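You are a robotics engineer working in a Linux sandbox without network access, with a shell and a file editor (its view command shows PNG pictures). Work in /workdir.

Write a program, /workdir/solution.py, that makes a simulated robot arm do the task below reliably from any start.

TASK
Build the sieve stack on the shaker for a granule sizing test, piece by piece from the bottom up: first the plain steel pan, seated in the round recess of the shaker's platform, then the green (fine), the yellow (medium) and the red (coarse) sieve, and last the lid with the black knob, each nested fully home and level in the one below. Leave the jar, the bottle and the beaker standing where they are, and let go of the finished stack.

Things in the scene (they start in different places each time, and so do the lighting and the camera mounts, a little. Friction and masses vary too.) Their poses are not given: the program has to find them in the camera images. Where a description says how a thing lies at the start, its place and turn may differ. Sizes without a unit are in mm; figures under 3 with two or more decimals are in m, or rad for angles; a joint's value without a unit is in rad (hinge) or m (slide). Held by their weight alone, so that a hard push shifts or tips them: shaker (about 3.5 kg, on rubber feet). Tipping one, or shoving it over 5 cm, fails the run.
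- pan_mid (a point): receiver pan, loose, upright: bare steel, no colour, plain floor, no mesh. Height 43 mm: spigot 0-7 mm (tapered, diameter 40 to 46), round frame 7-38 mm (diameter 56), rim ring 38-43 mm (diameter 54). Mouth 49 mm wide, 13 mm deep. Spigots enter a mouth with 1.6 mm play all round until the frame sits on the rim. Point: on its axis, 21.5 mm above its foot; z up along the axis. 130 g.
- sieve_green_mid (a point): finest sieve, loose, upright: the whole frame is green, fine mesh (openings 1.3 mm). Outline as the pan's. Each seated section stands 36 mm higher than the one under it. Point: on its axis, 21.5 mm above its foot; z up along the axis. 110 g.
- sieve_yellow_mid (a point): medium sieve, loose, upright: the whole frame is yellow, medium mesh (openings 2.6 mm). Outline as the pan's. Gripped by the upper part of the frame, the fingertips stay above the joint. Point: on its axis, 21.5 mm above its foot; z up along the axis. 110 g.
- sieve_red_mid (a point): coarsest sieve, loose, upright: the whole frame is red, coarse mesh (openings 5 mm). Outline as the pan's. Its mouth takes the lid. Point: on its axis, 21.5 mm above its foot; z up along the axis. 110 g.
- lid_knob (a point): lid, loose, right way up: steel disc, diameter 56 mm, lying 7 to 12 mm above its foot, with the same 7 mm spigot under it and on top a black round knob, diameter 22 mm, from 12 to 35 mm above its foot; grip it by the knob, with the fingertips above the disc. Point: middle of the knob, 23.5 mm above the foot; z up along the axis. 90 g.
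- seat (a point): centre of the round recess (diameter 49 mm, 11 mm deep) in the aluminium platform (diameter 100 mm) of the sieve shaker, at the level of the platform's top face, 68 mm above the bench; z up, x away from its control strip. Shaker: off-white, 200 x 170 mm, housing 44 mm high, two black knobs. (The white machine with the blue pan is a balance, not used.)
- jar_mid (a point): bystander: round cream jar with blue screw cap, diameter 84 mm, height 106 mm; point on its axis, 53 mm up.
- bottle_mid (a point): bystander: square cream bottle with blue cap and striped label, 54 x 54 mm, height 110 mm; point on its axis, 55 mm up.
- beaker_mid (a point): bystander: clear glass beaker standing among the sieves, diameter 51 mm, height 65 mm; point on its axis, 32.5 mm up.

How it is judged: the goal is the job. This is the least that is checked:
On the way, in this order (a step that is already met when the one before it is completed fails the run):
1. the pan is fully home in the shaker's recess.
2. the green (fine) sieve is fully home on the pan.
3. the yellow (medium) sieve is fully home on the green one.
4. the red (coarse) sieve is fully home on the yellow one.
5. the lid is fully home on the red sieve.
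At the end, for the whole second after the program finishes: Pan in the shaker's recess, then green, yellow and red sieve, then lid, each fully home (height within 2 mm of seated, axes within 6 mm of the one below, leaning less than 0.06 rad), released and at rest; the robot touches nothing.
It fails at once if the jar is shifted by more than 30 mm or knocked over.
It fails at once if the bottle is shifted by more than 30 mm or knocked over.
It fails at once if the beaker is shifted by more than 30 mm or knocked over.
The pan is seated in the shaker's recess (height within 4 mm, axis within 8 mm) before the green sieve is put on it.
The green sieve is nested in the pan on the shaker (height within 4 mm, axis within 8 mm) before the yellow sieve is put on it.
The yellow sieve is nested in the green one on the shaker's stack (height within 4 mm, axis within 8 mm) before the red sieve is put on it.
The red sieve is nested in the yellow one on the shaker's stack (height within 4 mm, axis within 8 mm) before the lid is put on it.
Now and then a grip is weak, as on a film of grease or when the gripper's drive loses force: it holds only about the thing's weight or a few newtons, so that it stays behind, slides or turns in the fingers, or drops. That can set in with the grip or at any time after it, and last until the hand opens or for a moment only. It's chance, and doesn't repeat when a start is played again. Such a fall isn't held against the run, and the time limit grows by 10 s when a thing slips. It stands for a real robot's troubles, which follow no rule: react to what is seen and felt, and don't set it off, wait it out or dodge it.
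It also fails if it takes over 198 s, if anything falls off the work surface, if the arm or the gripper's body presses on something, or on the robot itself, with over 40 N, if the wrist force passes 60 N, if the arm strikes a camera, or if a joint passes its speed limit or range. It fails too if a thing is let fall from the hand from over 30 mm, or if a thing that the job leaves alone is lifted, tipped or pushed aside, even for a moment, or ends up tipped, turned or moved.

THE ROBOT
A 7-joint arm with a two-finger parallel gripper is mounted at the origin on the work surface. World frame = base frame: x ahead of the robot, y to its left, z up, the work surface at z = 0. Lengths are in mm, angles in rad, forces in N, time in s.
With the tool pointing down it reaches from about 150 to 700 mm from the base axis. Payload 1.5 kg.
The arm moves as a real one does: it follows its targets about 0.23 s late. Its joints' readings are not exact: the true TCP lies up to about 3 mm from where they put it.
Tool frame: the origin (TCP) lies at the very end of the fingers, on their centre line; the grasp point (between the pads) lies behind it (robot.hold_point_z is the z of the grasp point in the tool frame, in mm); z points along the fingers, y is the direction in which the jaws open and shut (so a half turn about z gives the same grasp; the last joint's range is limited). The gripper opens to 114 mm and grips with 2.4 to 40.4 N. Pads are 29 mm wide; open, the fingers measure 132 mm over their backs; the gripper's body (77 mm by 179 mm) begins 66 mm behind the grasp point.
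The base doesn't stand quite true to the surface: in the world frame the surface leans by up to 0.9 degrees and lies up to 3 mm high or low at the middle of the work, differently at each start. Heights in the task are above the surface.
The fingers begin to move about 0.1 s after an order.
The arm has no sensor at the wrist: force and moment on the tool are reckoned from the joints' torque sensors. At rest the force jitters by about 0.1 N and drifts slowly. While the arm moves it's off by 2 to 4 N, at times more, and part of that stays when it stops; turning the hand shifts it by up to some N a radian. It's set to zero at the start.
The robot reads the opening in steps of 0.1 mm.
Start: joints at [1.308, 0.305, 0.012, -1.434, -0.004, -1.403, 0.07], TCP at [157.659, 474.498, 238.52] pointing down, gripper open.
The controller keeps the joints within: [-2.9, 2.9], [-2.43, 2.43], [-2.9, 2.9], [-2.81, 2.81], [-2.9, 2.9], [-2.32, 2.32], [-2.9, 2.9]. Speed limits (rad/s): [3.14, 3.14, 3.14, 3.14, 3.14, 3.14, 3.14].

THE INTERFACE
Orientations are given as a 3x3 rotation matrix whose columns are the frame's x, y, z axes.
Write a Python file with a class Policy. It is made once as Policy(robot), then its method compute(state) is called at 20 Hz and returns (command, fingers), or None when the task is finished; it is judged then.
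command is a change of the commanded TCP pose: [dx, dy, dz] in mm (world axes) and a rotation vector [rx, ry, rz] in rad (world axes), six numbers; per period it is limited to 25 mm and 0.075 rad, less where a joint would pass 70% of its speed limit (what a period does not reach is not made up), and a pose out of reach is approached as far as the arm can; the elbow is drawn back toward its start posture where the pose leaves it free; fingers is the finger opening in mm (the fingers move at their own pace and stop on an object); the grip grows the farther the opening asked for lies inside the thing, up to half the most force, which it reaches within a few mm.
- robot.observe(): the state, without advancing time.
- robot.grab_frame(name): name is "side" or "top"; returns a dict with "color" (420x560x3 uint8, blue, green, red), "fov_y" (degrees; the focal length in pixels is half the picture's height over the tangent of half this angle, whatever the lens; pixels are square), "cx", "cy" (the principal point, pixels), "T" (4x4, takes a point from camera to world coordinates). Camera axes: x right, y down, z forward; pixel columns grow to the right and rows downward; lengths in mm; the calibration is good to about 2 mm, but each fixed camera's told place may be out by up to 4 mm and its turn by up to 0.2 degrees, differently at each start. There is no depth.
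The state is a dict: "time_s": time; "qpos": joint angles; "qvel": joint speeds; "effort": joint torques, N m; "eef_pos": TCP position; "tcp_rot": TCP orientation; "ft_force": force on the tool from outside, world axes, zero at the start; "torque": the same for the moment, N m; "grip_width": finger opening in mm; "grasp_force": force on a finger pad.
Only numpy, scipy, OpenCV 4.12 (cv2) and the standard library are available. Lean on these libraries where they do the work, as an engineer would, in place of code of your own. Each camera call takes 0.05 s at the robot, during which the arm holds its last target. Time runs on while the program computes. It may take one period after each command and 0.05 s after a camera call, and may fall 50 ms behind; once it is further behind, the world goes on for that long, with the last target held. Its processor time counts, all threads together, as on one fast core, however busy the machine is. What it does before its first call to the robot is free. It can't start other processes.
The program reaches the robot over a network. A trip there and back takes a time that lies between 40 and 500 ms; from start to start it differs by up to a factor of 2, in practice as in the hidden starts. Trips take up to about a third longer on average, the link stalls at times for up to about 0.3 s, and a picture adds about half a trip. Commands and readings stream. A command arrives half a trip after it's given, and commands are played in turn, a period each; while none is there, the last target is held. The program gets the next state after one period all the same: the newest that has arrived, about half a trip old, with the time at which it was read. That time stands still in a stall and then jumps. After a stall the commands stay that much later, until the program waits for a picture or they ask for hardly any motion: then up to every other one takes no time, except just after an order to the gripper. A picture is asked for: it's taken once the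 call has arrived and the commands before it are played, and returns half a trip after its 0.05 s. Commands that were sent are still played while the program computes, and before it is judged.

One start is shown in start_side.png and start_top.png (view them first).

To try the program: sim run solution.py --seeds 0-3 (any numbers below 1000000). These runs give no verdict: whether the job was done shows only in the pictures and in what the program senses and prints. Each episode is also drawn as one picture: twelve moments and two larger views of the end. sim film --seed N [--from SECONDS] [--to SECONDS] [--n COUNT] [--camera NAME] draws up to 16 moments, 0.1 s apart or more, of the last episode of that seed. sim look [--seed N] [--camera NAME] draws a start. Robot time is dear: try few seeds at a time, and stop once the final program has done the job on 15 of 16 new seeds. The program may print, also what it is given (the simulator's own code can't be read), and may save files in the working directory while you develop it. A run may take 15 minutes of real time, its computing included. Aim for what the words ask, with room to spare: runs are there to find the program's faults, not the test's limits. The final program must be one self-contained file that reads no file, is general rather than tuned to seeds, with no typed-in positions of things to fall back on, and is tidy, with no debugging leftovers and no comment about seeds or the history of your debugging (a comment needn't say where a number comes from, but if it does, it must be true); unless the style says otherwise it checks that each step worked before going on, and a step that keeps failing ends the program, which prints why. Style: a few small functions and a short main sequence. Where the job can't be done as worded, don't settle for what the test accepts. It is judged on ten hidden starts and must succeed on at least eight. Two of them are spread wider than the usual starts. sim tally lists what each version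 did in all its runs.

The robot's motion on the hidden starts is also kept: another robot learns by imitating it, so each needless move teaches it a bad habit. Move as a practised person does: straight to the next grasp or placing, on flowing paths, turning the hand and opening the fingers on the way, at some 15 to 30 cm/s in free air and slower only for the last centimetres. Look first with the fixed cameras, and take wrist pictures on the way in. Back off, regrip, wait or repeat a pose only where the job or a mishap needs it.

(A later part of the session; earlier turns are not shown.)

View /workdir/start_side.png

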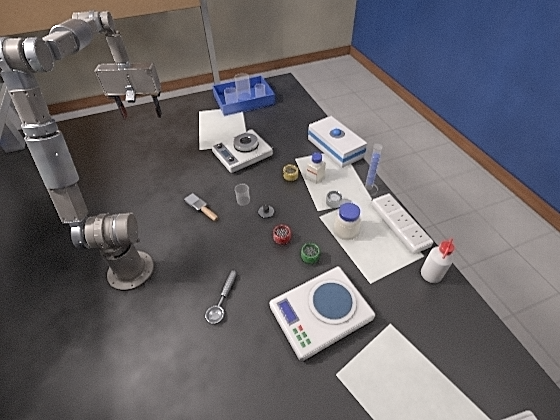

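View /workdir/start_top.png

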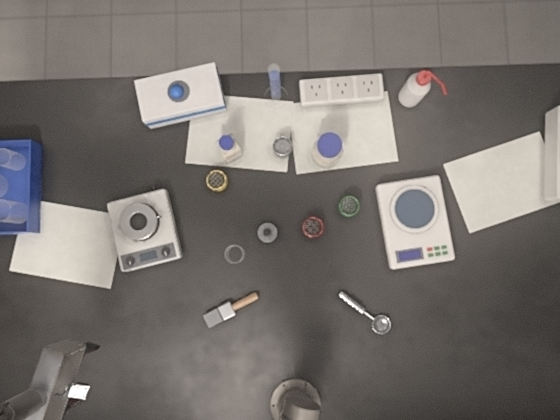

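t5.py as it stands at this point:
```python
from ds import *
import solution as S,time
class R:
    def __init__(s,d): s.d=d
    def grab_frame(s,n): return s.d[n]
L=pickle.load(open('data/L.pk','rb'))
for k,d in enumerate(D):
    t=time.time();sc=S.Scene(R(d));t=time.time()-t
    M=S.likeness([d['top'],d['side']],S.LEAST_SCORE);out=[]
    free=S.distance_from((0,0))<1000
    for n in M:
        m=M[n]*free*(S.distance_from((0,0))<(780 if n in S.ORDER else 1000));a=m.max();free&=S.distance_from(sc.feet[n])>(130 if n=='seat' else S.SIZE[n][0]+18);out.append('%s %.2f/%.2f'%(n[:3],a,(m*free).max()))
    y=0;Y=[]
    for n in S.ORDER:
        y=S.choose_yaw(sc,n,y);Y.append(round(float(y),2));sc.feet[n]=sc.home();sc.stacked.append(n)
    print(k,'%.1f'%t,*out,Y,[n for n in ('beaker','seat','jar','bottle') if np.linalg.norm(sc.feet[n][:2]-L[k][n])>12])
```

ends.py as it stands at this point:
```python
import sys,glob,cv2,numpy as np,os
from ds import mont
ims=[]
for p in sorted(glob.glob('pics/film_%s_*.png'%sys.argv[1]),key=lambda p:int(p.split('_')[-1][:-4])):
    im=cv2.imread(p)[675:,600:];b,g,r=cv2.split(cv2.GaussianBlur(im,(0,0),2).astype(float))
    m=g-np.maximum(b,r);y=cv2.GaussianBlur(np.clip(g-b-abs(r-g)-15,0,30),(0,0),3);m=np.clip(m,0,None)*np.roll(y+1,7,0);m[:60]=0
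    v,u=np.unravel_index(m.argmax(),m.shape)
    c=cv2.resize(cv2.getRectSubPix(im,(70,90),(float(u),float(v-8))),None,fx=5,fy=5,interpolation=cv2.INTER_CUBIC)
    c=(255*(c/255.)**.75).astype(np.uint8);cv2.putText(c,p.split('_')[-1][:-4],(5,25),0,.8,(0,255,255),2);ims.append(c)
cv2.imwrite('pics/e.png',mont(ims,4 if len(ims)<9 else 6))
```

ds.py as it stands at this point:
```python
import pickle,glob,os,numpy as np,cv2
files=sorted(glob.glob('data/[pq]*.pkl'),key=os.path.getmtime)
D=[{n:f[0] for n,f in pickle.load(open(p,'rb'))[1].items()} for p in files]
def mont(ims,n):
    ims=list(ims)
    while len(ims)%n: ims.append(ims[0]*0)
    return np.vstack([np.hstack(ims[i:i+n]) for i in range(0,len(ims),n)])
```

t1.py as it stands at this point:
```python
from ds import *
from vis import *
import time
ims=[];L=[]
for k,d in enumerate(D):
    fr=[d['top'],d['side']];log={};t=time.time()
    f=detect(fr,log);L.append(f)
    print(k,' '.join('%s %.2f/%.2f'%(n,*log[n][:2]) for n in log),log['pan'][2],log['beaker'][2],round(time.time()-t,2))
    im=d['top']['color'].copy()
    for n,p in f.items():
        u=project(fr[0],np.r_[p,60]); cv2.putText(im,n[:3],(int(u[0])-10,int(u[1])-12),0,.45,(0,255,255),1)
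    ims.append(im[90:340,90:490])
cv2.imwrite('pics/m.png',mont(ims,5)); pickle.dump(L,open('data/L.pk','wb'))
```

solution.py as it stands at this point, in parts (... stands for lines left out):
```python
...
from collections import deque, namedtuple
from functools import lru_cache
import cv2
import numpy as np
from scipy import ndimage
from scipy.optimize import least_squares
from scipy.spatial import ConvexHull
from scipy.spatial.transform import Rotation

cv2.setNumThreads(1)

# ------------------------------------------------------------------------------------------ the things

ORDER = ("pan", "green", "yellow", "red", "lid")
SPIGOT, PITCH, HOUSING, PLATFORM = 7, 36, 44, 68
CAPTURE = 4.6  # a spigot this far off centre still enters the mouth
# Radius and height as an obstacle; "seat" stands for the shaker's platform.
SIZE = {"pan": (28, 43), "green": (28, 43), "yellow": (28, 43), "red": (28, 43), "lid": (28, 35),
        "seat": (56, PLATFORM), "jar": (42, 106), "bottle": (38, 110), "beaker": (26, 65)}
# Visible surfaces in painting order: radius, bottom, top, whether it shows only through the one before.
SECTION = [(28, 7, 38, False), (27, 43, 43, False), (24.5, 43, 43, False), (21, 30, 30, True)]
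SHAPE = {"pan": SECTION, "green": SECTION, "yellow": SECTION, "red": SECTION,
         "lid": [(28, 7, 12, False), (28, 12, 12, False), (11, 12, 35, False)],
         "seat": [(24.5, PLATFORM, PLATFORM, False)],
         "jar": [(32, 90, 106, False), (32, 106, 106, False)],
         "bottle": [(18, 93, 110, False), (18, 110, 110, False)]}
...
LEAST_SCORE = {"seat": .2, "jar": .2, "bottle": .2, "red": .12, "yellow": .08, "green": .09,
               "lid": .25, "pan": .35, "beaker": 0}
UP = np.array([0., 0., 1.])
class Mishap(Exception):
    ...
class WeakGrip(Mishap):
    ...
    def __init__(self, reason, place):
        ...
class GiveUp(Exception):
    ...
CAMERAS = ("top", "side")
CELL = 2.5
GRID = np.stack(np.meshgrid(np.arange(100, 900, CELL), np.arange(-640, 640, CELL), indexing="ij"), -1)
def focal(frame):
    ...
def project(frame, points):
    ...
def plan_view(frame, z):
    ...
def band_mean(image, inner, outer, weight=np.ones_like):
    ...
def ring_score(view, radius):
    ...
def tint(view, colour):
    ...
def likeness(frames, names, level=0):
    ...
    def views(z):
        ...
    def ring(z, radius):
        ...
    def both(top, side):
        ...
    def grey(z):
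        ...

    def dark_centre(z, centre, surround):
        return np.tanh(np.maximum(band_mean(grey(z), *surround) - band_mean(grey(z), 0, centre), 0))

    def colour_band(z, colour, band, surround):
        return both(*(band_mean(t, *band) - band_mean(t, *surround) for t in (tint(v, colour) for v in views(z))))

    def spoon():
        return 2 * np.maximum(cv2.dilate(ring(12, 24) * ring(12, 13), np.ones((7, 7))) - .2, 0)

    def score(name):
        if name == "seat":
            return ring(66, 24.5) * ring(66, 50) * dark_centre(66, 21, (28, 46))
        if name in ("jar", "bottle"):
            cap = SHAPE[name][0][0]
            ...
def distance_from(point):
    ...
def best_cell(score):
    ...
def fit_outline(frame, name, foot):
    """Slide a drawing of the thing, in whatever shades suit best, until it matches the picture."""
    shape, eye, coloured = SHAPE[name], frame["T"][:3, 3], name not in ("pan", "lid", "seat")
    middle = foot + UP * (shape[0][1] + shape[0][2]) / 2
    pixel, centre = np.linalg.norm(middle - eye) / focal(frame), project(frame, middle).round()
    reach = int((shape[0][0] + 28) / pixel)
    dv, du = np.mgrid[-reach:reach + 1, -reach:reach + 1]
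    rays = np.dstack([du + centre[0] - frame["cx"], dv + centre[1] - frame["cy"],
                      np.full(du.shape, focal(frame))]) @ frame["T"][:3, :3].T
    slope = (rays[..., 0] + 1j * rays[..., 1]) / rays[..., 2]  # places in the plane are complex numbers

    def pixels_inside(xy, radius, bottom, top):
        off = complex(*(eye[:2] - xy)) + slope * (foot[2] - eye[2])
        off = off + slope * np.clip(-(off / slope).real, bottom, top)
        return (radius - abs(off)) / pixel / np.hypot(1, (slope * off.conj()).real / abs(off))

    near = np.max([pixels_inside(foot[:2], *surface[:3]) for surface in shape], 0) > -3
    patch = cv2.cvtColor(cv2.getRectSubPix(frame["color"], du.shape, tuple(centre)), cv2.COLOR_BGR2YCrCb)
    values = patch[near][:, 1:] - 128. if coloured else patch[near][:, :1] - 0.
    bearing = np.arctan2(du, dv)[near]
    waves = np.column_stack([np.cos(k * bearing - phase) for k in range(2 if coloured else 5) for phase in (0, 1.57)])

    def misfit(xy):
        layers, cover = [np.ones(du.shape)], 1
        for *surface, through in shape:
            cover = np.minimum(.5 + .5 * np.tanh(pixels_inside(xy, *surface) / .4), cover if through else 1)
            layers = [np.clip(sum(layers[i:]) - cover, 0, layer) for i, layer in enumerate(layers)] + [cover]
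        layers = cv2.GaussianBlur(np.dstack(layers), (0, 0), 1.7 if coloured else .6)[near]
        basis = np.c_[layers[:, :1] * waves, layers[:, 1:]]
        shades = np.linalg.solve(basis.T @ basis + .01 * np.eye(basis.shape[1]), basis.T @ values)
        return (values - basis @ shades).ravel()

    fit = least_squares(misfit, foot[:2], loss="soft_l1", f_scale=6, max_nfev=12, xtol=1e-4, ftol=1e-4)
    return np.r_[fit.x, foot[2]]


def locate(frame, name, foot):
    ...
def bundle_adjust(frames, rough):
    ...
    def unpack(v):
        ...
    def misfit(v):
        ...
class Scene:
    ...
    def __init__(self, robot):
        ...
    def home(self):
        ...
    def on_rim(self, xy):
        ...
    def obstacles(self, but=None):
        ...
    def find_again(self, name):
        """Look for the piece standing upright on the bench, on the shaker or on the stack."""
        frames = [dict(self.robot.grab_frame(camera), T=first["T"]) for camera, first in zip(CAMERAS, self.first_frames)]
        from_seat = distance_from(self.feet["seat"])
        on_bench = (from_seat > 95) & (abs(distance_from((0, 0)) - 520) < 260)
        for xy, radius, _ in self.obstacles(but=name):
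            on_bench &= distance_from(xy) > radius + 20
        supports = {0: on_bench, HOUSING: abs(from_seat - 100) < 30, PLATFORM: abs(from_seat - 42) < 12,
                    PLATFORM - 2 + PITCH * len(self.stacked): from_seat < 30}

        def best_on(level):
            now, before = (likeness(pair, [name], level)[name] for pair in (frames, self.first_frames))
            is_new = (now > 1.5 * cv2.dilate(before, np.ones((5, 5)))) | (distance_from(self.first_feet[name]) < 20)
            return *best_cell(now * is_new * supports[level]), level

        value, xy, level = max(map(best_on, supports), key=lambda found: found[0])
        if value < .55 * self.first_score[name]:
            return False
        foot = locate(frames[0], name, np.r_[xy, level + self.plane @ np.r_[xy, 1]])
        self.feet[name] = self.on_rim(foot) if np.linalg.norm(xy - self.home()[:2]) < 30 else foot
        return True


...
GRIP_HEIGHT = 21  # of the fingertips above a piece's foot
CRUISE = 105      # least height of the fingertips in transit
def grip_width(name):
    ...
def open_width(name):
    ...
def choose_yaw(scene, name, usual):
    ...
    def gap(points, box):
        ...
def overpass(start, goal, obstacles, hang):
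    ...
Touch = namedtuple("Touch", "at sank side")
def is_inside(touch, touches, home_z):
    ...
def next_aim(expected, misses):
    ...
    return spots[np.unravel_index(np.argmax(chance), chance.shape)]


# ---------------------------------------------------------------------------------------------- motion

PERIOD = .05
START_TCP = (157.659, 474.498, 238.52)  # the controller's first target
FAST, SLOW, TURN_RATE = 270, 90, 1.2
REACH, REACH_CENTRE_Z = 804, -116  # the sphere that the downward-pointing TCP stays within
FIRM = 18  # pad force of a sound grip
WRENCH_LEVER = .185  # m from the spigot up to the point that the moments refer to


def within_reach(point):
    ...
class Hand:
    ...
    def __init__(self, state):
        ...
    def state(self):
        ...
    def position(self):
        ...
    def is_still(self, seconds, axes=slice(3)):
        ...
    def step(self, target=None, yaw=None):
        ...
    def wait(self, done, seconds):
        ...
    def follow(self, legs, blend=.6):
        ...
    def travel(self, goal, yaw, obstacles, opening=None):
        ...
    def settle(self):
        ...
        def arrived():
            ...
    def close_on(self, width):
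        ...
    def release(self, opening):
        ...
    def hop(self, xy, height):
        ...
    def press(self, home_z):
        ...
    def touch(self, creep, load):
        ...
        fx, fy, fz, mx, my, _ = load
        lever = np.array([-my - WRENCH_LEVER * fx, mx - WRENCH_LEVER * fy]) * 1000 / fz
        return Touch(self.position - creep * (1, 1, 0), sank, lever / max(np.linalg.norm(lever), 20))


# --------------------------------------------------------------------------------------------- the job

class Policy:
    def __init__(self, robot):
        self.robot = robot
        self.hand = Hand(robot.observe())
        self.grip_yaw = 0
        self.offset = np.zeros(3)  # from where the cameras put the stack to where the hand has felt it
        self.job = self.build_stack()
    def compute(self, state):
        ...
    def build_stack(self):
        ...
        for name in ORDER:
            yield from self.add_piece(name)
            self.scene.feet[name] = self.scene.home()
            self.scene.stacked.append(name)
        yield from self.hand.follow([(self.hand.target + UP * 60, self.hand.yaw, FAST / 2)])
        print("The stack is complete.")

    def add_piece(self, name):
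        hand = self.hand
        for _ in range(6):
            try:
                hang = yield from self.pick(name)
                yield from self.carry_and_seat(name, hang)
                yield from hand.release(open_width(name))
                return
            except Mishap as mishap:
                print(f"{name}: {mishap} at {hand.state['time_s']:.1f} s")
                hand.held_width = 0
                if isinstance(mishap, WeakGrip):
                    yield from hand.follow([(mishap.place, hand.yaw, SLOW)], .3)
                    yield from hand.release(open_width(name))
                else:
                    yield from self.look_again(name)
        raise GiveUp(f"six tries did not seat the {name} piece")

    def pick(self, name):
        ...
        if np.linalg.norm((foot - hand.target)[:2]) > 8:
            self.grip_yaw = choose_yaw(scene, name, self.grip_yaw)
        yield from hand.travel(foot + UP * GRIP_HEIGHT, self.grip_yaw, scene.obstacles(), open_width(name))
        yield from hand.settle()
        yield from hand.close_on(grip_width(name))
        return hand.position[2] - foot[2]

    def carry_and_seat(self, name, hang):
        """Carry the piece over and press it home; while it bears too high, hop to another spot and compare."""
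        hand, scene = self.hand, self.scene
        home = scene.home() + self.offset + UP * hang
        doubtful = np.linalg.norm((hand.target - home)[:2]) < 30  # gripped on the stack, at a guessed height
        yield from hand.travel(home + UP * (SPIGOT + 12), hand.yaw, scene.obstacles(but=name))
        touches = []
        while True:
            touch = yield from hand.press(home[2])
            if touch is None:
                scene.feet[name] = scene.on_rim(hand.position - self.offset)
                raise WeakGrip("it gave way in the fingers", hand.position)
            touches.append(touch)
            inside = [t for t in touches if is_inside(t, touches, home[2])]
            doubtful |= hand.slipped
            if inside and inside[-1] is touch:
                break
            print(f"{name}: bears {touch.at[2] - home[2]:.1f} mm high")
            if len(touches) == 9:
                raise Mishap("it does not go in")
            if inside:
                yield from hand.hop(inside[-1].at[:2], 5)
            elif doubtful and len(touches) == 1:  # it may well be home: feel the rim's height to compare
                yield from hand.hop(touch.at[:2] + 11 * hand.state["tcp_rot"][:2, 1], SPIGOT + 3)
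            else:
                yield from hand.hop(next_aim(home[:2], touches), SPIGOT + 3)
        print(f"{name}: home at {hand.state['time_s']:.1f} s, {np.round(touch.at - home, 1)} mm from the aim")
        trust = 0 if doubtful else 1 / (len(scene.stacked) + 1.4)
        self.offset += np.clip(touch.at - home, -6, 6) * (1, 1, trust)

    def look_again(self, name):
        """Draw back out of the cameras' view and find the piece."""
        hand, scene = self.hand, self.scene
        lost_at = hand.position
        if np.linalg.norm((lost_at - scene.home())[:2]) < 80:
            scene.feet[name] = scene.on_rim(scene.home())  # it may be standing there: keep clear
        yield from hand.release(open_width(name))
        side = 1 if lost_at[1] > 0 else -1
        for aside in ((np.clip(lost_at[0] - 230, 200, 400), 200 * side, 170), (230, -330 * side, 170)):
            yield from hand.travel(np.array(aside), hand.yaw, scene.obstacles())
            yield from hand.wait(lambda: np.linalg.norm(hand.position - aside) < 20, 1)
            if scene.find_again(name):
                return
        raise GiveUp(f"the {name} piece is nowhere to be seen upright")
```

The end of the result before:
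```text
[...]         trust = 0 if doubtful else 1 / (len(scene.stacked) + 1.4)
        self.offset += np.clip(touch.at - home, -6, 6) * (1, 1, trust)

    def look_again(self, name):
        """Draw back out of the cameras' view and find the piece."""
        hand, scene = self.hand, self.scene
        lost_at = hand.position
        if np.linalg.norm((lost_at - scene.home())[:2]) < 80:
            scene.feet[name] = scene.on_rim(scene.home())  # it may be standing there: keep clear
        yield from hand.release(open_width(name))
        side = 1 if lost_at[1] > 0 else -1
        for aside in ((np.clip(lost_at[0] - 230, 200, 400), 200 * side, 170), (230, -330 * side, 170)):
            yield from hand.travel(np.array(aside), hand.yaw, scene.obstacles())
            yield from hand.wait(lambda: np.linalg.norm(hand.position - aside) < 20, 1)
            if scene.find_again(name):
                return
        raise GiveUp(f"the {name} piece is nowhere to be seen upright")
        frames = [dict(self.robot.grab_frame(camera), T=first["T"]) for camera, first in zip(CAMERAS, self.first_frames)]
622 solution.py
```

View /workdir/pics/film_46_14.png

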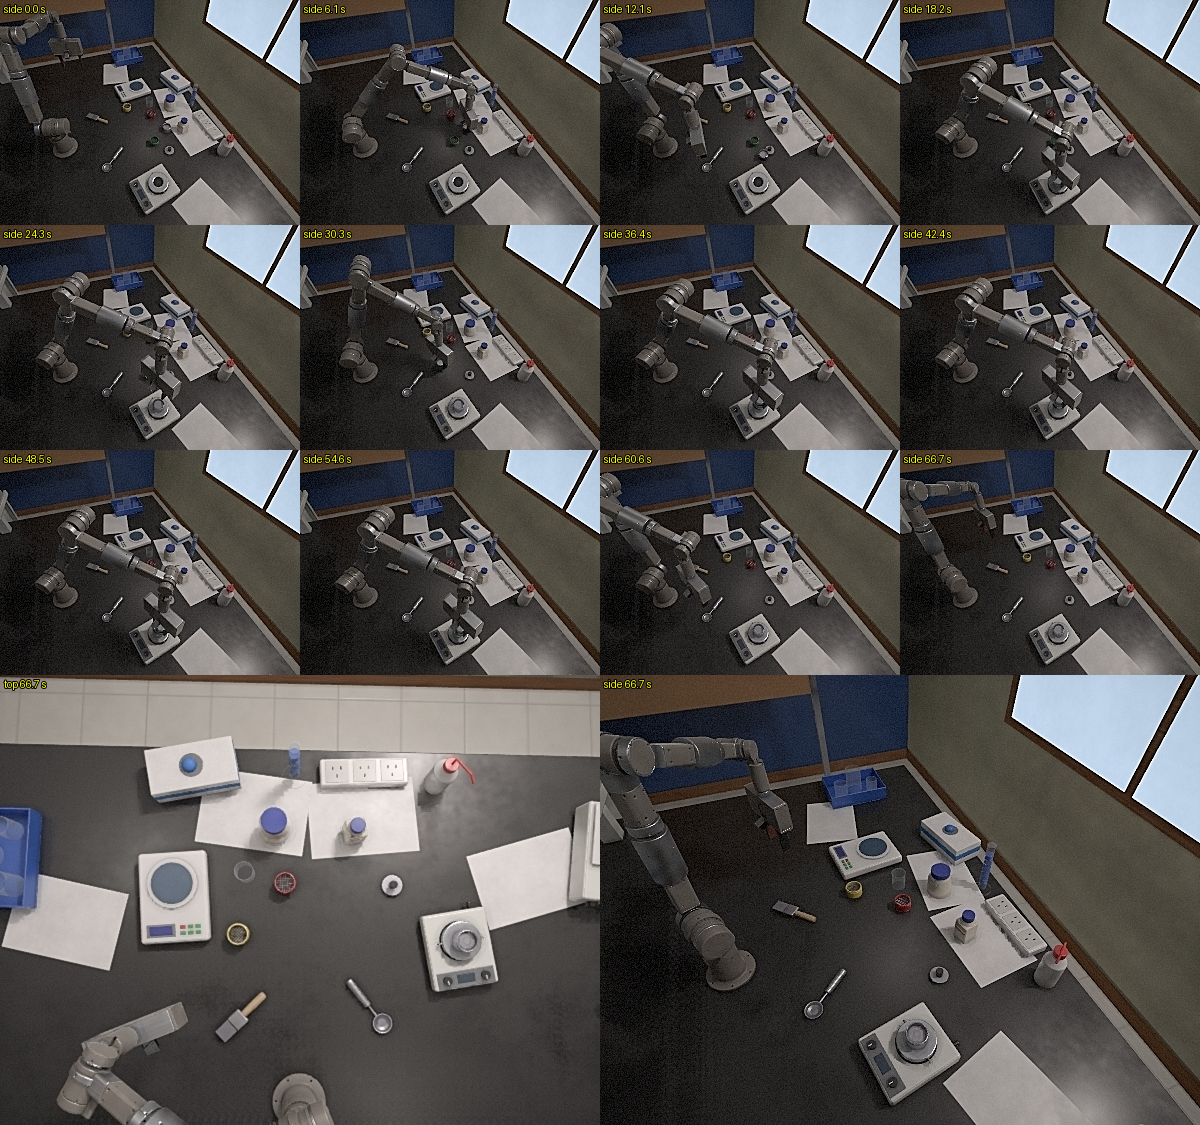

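```bash
cd /workdir; python3 - <<'E'
s=open('solution.py').read()
def rep(a,b):
    global s
    assert s.count(a)==1,a
    s=s.replace(a,b)
def between(a,b,new):
    global s
    i=s.index(a);j=s.index(b,i) if b else len(s)
    s=s[:i]+new+s[j:]
between('    def carry_and_seat','    def look_again','''    def carry_and_seat(self, name, hang):
        """Carry the piece over, seat it, and learn from that where the stack really is."""
        hand, scene = self.hand, self.scene
        home = scene.home() + self.offset + UP * hang
        height_guessed = np.linalg.norm((hand.target - home)[:2]) < 30  # it was gripped on the stack
        yield from hand.travel(home + UP * (SPIGOT + 12), hand.yaw, scene.obstacles(but=name))
        error = (yield from self.feel_home(name, home, height_guessed)) - home
        print(f"{name}: home at {hand.state['time_s']:.1f} s, {np.round(error, 1)} mm from the aim")
        trust_in_height = 0 if height_guessed or hand.slipped else 1 / (len(scene.stacked) + 1.4)
        self.offset += np.clip(error, -6, 6) * (1, 1, trust_in_height)

    def feel_home(self, name, home, height_guessed):
        """Press the piece down; while it bears too high, hop to another spot and compare. Return the TCP."""
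        hand, touches = self.hand, []
        while True:
            touch = yield from hand.press(home[2])
            if touch is None:
                self.scene.feet[name] = self.scene.on_rim(hand.position - self.offset)
                raise WeakGrip("it gave way in the fingers", hand.position)
            touches.append(touch)
            if is_inside(touch, touches, home[2]):
                return touch.at
            print(f"{name}: bears {touch.at[2] - home[2]:.1f} mm high")
            lowest = min(touches, key=lambda t: t.at[2])
            if len(touches) == MOST_TOUCHES:
                raise Mishap("it does not go in")
            if is_inside(lowest, touches, home[2]):
                yield from hand.hop(lowest.at[:2], 5)
            elif len(touches) == 1 and (height_guessed or hand.slipped):  # it may be home: compare with the rim
                yield from hand.hop(touch.at[:2] + 11 * hand.state["tcp_rot"][:2, 1], SPIGOT + 3)
            elif len(touches) == MOST_TOUCHES - 1:  # end where it can be let go safely
                yield from hand.hop(home[:2], SPIGOT + 3)
            else:
                yield from hand.hop(next_aim(home[:2], touches), SPIGOT + 3)

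''')
rep("class Policy:","MOST_TRIES, MOST_TOUCHES = 6, 9\n\n\nclass Policy:")
rep("for _ in range(6):\n            try","for _ in range(MOST_TRIES):\n            try")
rep('f"six tries','f"{MOST_TRIES} tries')
rep('''[dict(self.robot.grab_frame(camera), T=first["T"]) for camera, first in zip(CAMERAS, self.first_frames)]''','''[dict(self.robot.grab_frame(camera), T=f["T"]) for camera, f in zip(CAMERAS, self.first_frames)]''')
rep('''    values = patch[near][:, 1:] - 128. if coloured else patch[near][:, :1] - 0.
''','''    values = patch[near][:, slice(1, 3) if coloured else slice(1)] - 128.
''')
rep("import namedtuple","import namedtuple") if False else None
rep("SPIGOT, PITCH, HOUSING, PLATFORM = 7, 36, 44, 68","SPIGOT, PITCH, HOUSING, PLATFORM = 7, 36, 44, 68  # heights")
rep("FAST, SLOW, TURN_RATE = 270, 90, 1.2","FAST, SLOW, TURN_RATE = 270, 90, 1.2  # mm/s, mm/s, rad/s")
rep('''    def spoon():
''','''    def spoon():
        """The spoon's bowl is round and steel too, but low, with a second ring inside."""
''')
rep('''    def add_piece(self, name):
''','''    def add_piece(self, name):
        """Pick, seat and let go of one piece, trying again after a mishap."""
''')
open('solution.py','w').write(s)
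E
python3 -m pyflakes solution.py 2>/dev/null; OPENBLAS_NUM_THREADS=1 python3 t5.py | head -3; sim run solution.py --seeds 100-107
```

```text
0 1.3 sea 0.71/0.11 jar 0.54/0.12 bot 0.55/0.06 red 0.49/0.01 yel 0.30/0.02 gre 0.21/0.03 lid 0.55/0.23 pan 0.59/0.33 bea 0.74/0.33 [0.0, 0.75, 0.75, 0.75, 0.75] []
1 0.9 sea 0.69/0.10 jar 0.69/0.16 bot 0.84/0.05 red 0.53/0.02 yel 0.29/0.05 gre 0.51/0.04 lid 0.56/0.20 pan 0.68/0.36 bea 0.75/0.38 [0.0, 0.0, 0.2, 0.0, 0.0] []
2 0.9 sea 0.70/0.09 jar 0.78/0.14 bot 0.77/0.04 red 0.66/0.04 yel 0.42/0.03 gre 0.48/0.03 lid 0.52/0.15 pan 0.70/0.39 bea 0.68/0.34 [0.95, 0.95, 0.95, 0.95, 0.05] []
seed 100: ran (63.23 s, 0.44 s of it while the program computed)
  peaks (forces smoothed over 0.04 s; joint_speed as a share of its limit): {'wrist_N': 17.8, 'joint_speed': 0.35}
  printed:
    pan: bears 5.4 mm high
    pan: home at 14.2 s, [-1.8  6.7  0.1] mm from the aim
    green: home at 22.1 s, [1.3 0.7 0.8] mm from the aim
    yellow: it gave way in the fingers at 32.4 s
    yellow: bears 5.6 mm high
    yellow: bears 12.6 mm high
    yellow: home at 42.5 s, [0.  0.6 5.5] mm from the aim
    red: home at 51.2 s, [ 1.   0.4 -0. ] mm from the aim
    lid: home at 60.1 s, [0.2 0.  0.4] mm from the aim
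    The stack is complete.
seed 101: ran (50.08 s, 0.86 s of it while the program computed)
  peaks (forces smoothed over 0.04 s; joint_speed as a share of its limit): {'wrist_N': 17.88, 'joint_speed': 0.22}
  printed:
    pan: home at 11.3 s, [0.5 0.7 0.2] mm from the aim
    green: home at 20.1 s, [-0.   0.   0.7] mm from the aim
    yellow: home at 29.8 s, [ 0.  -0.   0.9] mm from the aim
    red: home at 38.5 s, [ 0.1  0.  -0.9] mm from the aim
    lid: home at 46.8 s, [ 0.  -0.   0.3] mm from the aim
    The stack is complete.
seed 102: ran (50.93 s, 0.62 s of it while the program computed)
  peaks (forces smoothed over 0.04 s; joint_speed as a share of its limit): {'wrist_N': 21.0, 'joint_speed': 0.21}
  printed:
    pan: home at 10.9 s, [-1.   0.1  3.1] mm from the aim
    green: home at 19.9 s, [ 0.4 -0.3  0.5] mm from the aim
    yellow: home at 28.9 s, [ 0.  -0.   1.2] mm from the aim
    red: home at 39.1 s, [-0.1 -0.2  0.6] mm from the aim
    lid: home at 47.7 s, [ 0.1 -0.  -0.9] mm from the aim
    The stack is complete.
seed 103: ran (49.2 s, 0.72 s of it while the program computed)
  peaks (forces smoothed over 0.04 s; joint_speed as a share of its limit): {'wrist_N': 14.4, 'joint_speed': 0.33}
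  printed:
    pan: home at 9.7 s, [-1.  -3.2  1.3] mm from the aim
    green: the grip is weak at 13.5 s
    green: home at 19.5 s, [1.  0.1 0.8] mm from the aim
    yellow: home at 27.6 s, [-0.1  0.   0.5] mm from the aim
    red: home at 36.6 s, [-0.  0.  1.] mm from the aim
    lid: home at 46.0 s, [-0.2 -0.1  3.3] mm from the aim
    The stack is complete.
seed 104: ran (48.64 s, 0.57 s of it while the program computed)
  peaks (forces smoothed over 0.04 s; joint_speed as a share of its limit): {'wrist_N': 12.23, 'joint_speed': 0.32}
  printed:
    pan: home at 10.7 s, [0.2 0.4 0.4] mm from the aim
    green: home at 18.7 s, [-0. -0.  0.] mm from the aim
    yellow: home at 26.5 s, [ 0.1 -0.1 -0.3] mm from the aim
    red: home at 35.1 s, [ 0.1 -0.2  0.4] mm from the aim
    lid: home at 45.4 s, [ 0.1 -0.1  0.2] mm from the aim
    The stack is complete.
seed 105: ran (52.49 s, 0.66 s of it while the program computed)
  peaks (forces smoothed over 0.04 s; joint_speed as a share of its limit): {'wrist_N': 17.45, 'joint_speed': 0.24}
  printed:
    pan: home at 11.4 s, [-0.9 -0.9 -2.8] mm from the aim
    green: home at 19.6 s, [-0.  -0.1  1.5] mm from the aim
    yellow: home at 27.4 s, [-0.  -0.1  0.3] mm from the aim
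    red: home at 37.6 s, [-0.  -0.2 -1. ] mm from the aim
    lid: home at 49.1 s, [-0.  -0.1 -3. ] mm from the aim
    The stack is complete.
seed 106: ran (64.64 s, 0.84 s of it while the program computed)
  peaks (forces smoothed over 0.04 s; joint_speed as a share of its limit): {'wrist_N': 17.42, 'joint_speed': 0.32}
  printed:
    pan: it gave way in the fingers at 11.9 s
    pan: bears 5.6 mm high
    pan: bears 12.6 mm high
    pan: home at 22.3 s, [0.6 1.3 5.7] mm from the aim
    green: home at 32.7 s, [ 0.2 -0.  -2. ] mm from the aim
    yellow: home at 42.9 s, [-0.2  0.  -0.6] mm from the aim
    red: home at 51.8 s, [-0.1  0.   0.6] mm from the aim
    lid: home at 61.5 s, [-0.1  0.1  0.7] mm from the aim
    The stack is complete.
seed 107: ran (54.33 s, 0.57 s of it while the program computed)
  peaks (forces smoothed over 0.04 s; joint_speed as a share of its limit): {'wrist_N': 19.65, 'joint_speed': 0.43}
  printed:
    pan: bears 6.5 mm high
    pan: home at 14.2 s, [-1.   5.5  0.3] mm from the aim
    green: home at 24.1 s, [0.3 0.1 0.2] mm from the aim
    yellow: home at 32.9 s, [ 0.3  0.  -0.2] mm from the aim
    red: home at 42.3 s, [ 0.2 -0.1  0.1] mm from the aim
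    lid: home at 51.1 s, [ 0.8 -0.8 -0. ] mm from the aim
    The stack is complete.
seed 100 drawn, picture: /workdir/pics/film_54_100.png
seed 101 drawn, picture: /workdir/pics/film_54_101.png
seed 102 drawn, picture: /workdir/pics/film_54_102.png
seed 103 drawn, picture: /workdir/pics/film_54_103.png
seed 104 drawn, picture: /workdir/pics/film_54_104.png
seed 105 drawn, picture: /workdir/pics/film_54_105.png
seed 106 drawn, picture: /workdir/pics/film_54_106.png
seed 107 drawn, picture: /workdir/pics/film_54_107.png
8 run
```

```bash
cd /workdir; python3 ends.py 54; cp pics/e.png pics/e1.png; sim run solution.py --seeds 108-115 | tee run2.txt; python3 ends.py $(grep -o 'film_[0-9]*' run2.txt | head -1 | cut -d_ -f2)
```

View /workdir/pics/e1.png

View /workdir/pics/e.png

```text
seed 108: ran (46.2 s, 0.59 s of it while the program computed)
  peaks (forces smoothed over 0.04 s; joint_speed as a share of its limit): {'wrist_N': 11.78, 'joint_speed': 0.25}
  printed:
    pan: home at 9.6 s, [-0.4  0.   0.2] mm from the aim
    green: home at 17.9 s, [ 0.  -0.   0.3] mm from the aim
    yellow: home at 26.1 s, [-0.   0.1 -0. ] mm from the aim
    red: home at 35.3 s, [-0.  0.  0.] mm from the aim
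    lid: home at 43.2 s, [-0.  -0.3  0. ] mm from the aim
    The stack is complete.
seed 109: ran (48.24 s, 0.57 s of it while the program computed)
  peaks (forces smoothed over 0.04 s; joint_speed as a share of its limit): {'wrist_N': 17.61, 'joint_speed': 0.44}
  printed:
    pan: home at 10.2 s, [-0.3  1.4  1.9] mm from the aim
    green: home at 19.6 s, [ 0.9 -0.3 -0.4] mm from the aim
    yellow: home at 29.0 s, [-0.7  0.6  1.3] mm from the aim
    red: home at 37.1 s, [ 0.2  0.  -0.5] mm from the aim
    lid: home at 45.2 s, [ 0.  -0.   0.1] mm from the aim
    The stack is complete.
seed 110: ran (49.98 s, 0.76 s of it while the program computed)
  peaks (forces smoothed over 0.04 s; joint_speed as a share of its limit): {'wrist_N': 21.84, 'joint_speed': 0.2}
  printed:
    pan: home at 9.7 s, [ 0.   2.  -0.8] mm from the aim
    green: home at 17.0 s, [-0.1 -0.   0.2] mm from the aim
    yellow: home at 25.3 s, [-0.  -0.1 -1. ] mm from the aim
    red: the grip is weak at 29.6 s
    red: home at 36.3 s, [-0.   0.  -0.1] mm from the aim
    lid: home at 46.6 s, [-0.  -0.  -0.9] mm from the aim
    The stack is complete.
seed 111: ran (63.49 s, 0.88 s of it while the program computed)
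  peaks (forces smoothed over 0.04 s; joint_speed as a share of its limit): {'wrist_N': 15.47, 'joint_speed': 0.24}
  printed:
    pan: home at 10.7 s, [-1.2  2.7 -1.7] mm from the aim
    green: home at 18.4 s, [0.6 0.4 0.8] mm from the aim
    yellow: bears 2.9 mm high
    yellow: bears 5.1 mm high
    yellow: bears 5.4 mm high
    yellow: bears 4.7 mm high
    yellow: home at 40.3 s, [-1.8  3.7 -0.8] mm from the aim
    red: home at 50.1 s, [ 0.1  0.2 -2.1] mm from the aim
    lid: the grip is weak at 54.5 s
    lid: home at 60.4 s, [ 0.3  0.2 -0.3] mm from the aim
    The stack is complete.
seed 112: ran (47.83 s, 0.43 s of it while the program computed)
  peaks (forces smoothed over 0.04 s; joint_speed as a share of its limit): {'wrist_N': 12.5, 'joint_speed': 0.2}
  printed:
    pan: home at 8.2 s, [ 0.1 -0.  -0.1] mm from the aim
    green: home at 17.2 s, [ 0.  -0.   0.1] mm from the aim
    yellow: home at 25.6 s, [-0.  -0.   0.5] mm from the aim
    red: home at 35.4 s, [-0.1 -0.2  0.8] mm from the aim
    lid: home at 44.5 s, [-0.  -0.1 -0.3] mm from the aim
    The stack is complete.
seed 113: ran (45.4 s, 0.53 s of it while the program computed)
  peaks (forces smoothed over 0.04 s; joint_speed as a share of its limit): {'wrist_N': 14.52, 'joint_speed': 0.2}
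  printed:
    pan: home at 10.5 s, [ 0.1 -0.   1.3] mm from the aim
    green: home at 17.8 s, [ 0.  -0.  -0.2] mm from the aim
    yellow: home at 25.0 s, [ 0.1 -0.1 -0.4] mm from the aim
    red: home at 33.6 s, [ 0.  -0.1  0.5] mm from the aim
    lid: home at 42.2 s, [ 0.1 -0.  -0. ] mm from the aim
    The stack is complete.
seed 114: ran (58.73 s, 2.3 s of it while the program computed)
  peaks (forces smoothed over 0.04 s; joint_speed as a share of its limit): {'wrist_N': 16.64, 'joint_speed': 0.21}
  printed:
    pan: the grip is weak at 7.9 s
    pan: the grip is weak at 10.0 s
    pan: home at 16.1 s, [ 0.   1.2 -0.3] mm from the aim
    green: home at 25.7 s, [-0.1  0.  -0.5] mm from the aim
    yellow: home at 34.9 s, [-0.   0.  -1.2] mm from the aim
    red: home at 45.2 s, [-0.1  0.1 -0.5] mm from the aim
    lid: home at 55.4 s, [-0.1 -0.   0.6] mm from the aim
    The stack is complete.
seed 115: ran (44.59 s, 0.8 s of it while the program computed)
  peaks (forces smoothed over 0.04 s; joint_speed as a share of its limit): {'wrist_N': 17.68, 'joint_speed': 0.34}
  printed:
    pan: home at 9.5 s, [0.4 1.4 1. ] mm from the aim
    green: home at 17.9 s, [-0.1  0.   0.8] mm from the aim
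    yellow: home at 26.2 s, [ 0.  -0.2  3. ] mm from the aim
    red: home at 33.9 s, [-0.   0.1 -0.6] mm from the aim
    lid: home at 41.6 s, [ 0.2  0.3 -1.6] mm from the aim
    The stack is complete.
seed 108 drawn, picture: /workdir/pics/film_62_108.png
seed 109 drawn, picture: /workdir/pics/film_62_109.png
seed 110 drawn, picture: /workdir/pics/film_62_110.png
seed 111 drawn, picture: /workdir/pics/film_62_111.png
seed 112 drawn, picture: /workdir/pics/film_62_112.png
seed 113 drawn, picture: /workdir/pics/film_62_113.png
seed 114 drawn, picture: /workdir/pics/film_62_114.png
seed 115 drawn, picture: /workdir/pics/film_62_115.png
8 run
```

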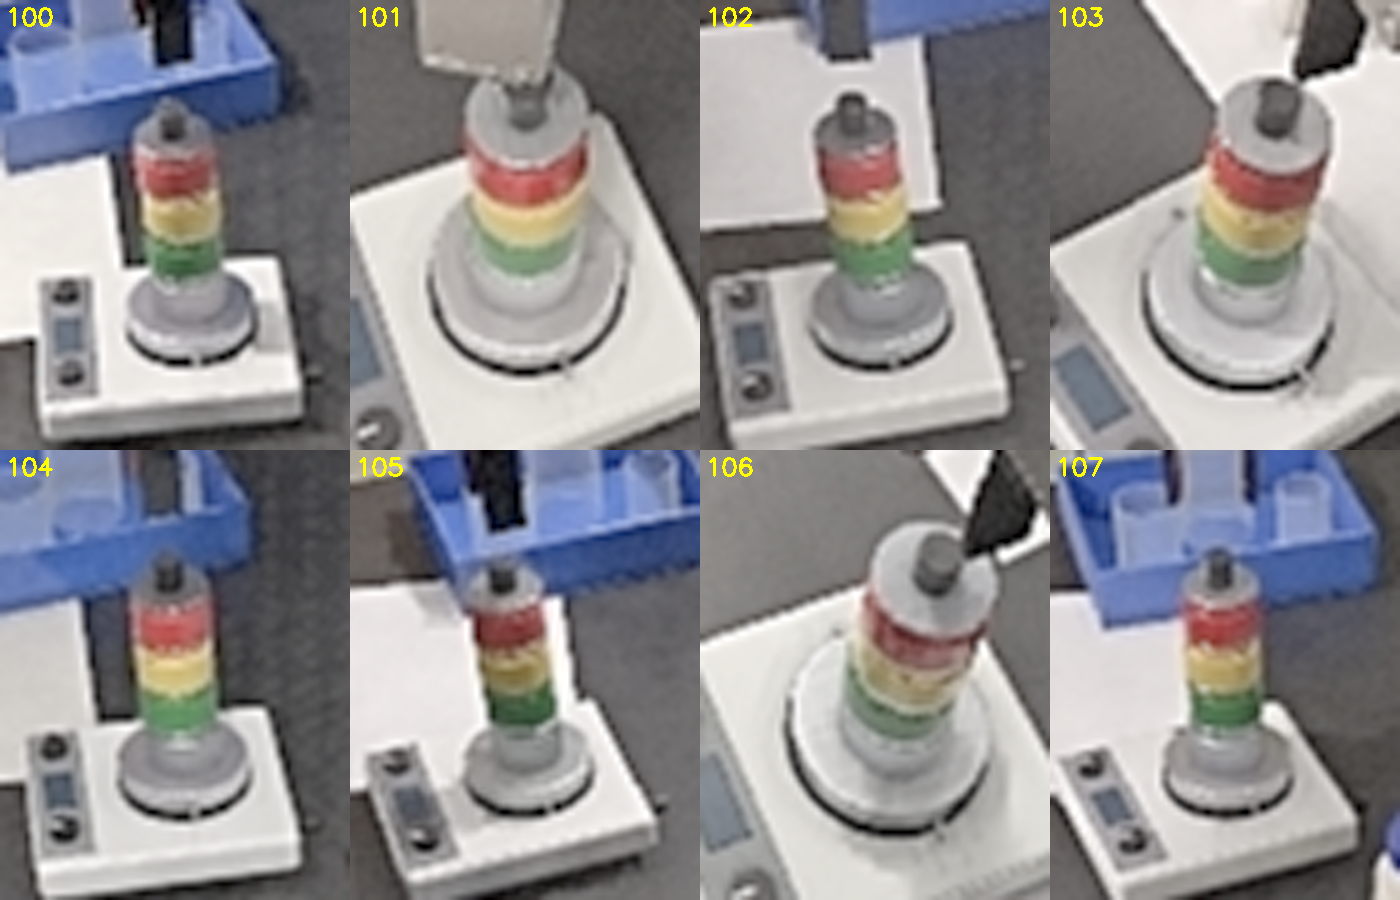

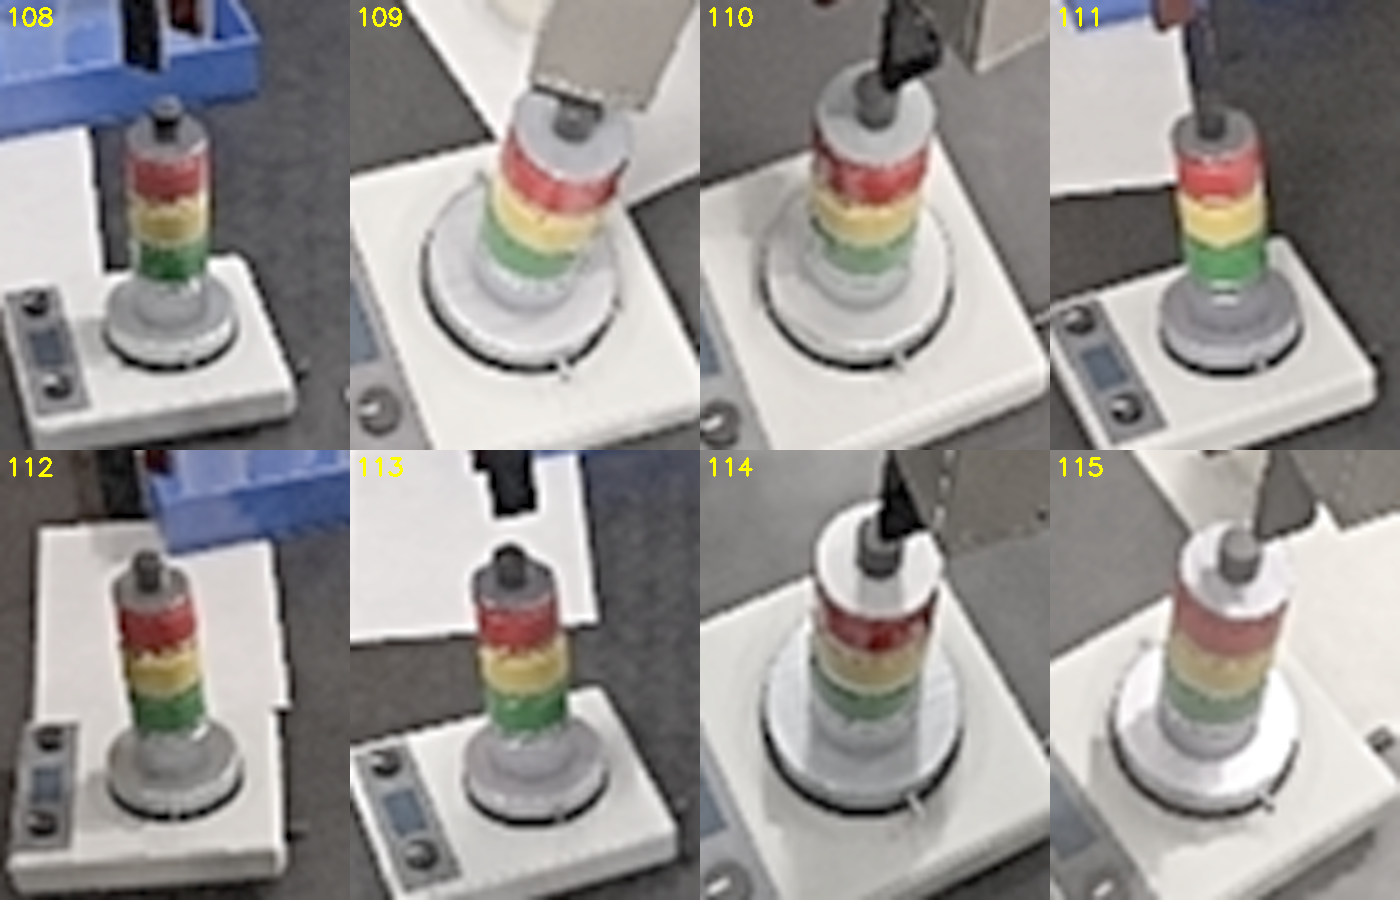

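```bash
cd /workdir; for s in $(seq 100 115); do sim look --seed $s --camera side >/dev/null; done; python3 - <<'E'
import cv2,glob,numpy as np
from ds import mont
ims=[]
for s in range(100,116):
    e=cv2.resize(cv2.imread(glob.glob('pics/film_*_%d.png'%s)[0])[675:1125,600:],(560,420),interpolation=cv2.INTER_AREA);a=cv2.imread('pics/look_%d.png'%s)
    g=lambda i:cv2.equalizeHist(cv2.cvtColor(cv2.GaussianBlur(i,(0,0),.7),6)[110:350,170:450])
    o=cv2.resize(np.dstack([g(e),g(e),g(a)]),None,fx=1.75,fy=1.75,interpolation=cv2.INTER_CUBIC);cv2.putText(o,str(s),(5,25),0,.8,(0,255,255),2);ims.append(o)
cv2.imwrite('pics/m.png',mont(ims,4))
E
sim tally | tail -20; grep -n -i "seed\|debug\|pickle\|open(" solution.py
```

View /workdir/pics/m.png

```text
version 1, probe.py: 2 runs, on seeds 0-1; peak wrist force 0 N, highest fall 0 mm, largest shift of a thing to be left alone 0 mm
version 2, probe.py: 20 runs, on seeds 2-21; peak wrist force 1 N, highest fall 0 mm, largest shift of a thing to be left alone 0 mm
version 3, exp.py: 1 runs, on seeds 1; peak wrist force 16 N, highest fall 0 mm, largest shift of a thing to be left alone 0 mm
version 4, dev.py: 4 runs, on seeds 0-3; peak wrist force 24 N, highest fall 0 mm, largest shift of a thing to be left alone 0 mm
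version 5, dev.py: 8 runs, on seeds 4-11; peak wrist force 20 N, highest fall 0 mm, largest shift of a thing to be left alone 0 mm
version 6, faults.py: 2 runs, on seeds 12-13; peak wrist force 37 N, highest fall 67 mm, largest shift of a thing to be left alone 0 mm
version 7, faults.py: 4 runs, on seeds 14-17; peak wrist force 60 N, highest fall 66 mm, largest shift of a thing to be left alone 0 mm
version 8, faults.py: 4 runs, on seeds 12-15; peak wrist force 20 N, highest fall 0 mm, largest shift of a thing to be left alone 0 mm
version 9, faults.py: 1 runs, on seeds 14; peak wrist force 20 N, highest fall 68 mm, largest shift of a thing to be left alone 0 mm
version 10, solution.py as it stands: 16 runs, on seeds 100-115; peak wrist force 22 N, highest fall 0 mm, largest shift of a thing to be left alone 0 mm
[ WARN:0@0.196] global loadsave.cpp:275 findDecoder imread_('pics/look_100.png'): can't open/read file: check file path/integrity
Traceback (most recent call last):
  File "<stdin>", line 7, in <module>
  File "<stdin>", line 6, in <lambda>
cv2.error: OpenCV(4.12.0) /io/opencv/modules/imgproc/src/smooth.dispatch.cpp:618: error: (-215:Assertion failed) !_src.empty() in function 'GaussianBlur'
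```

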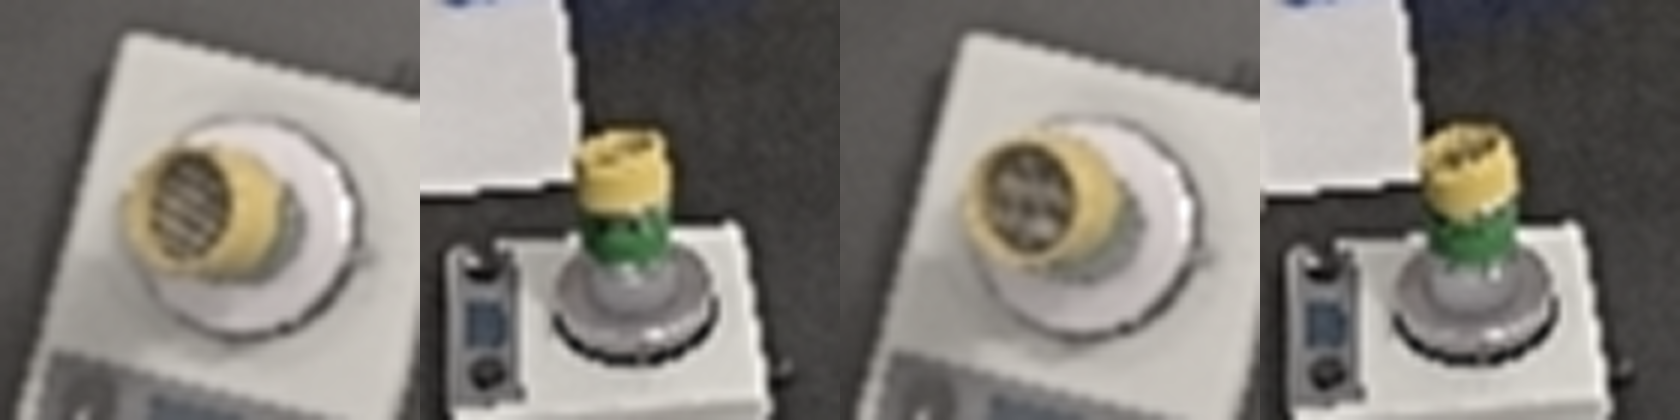

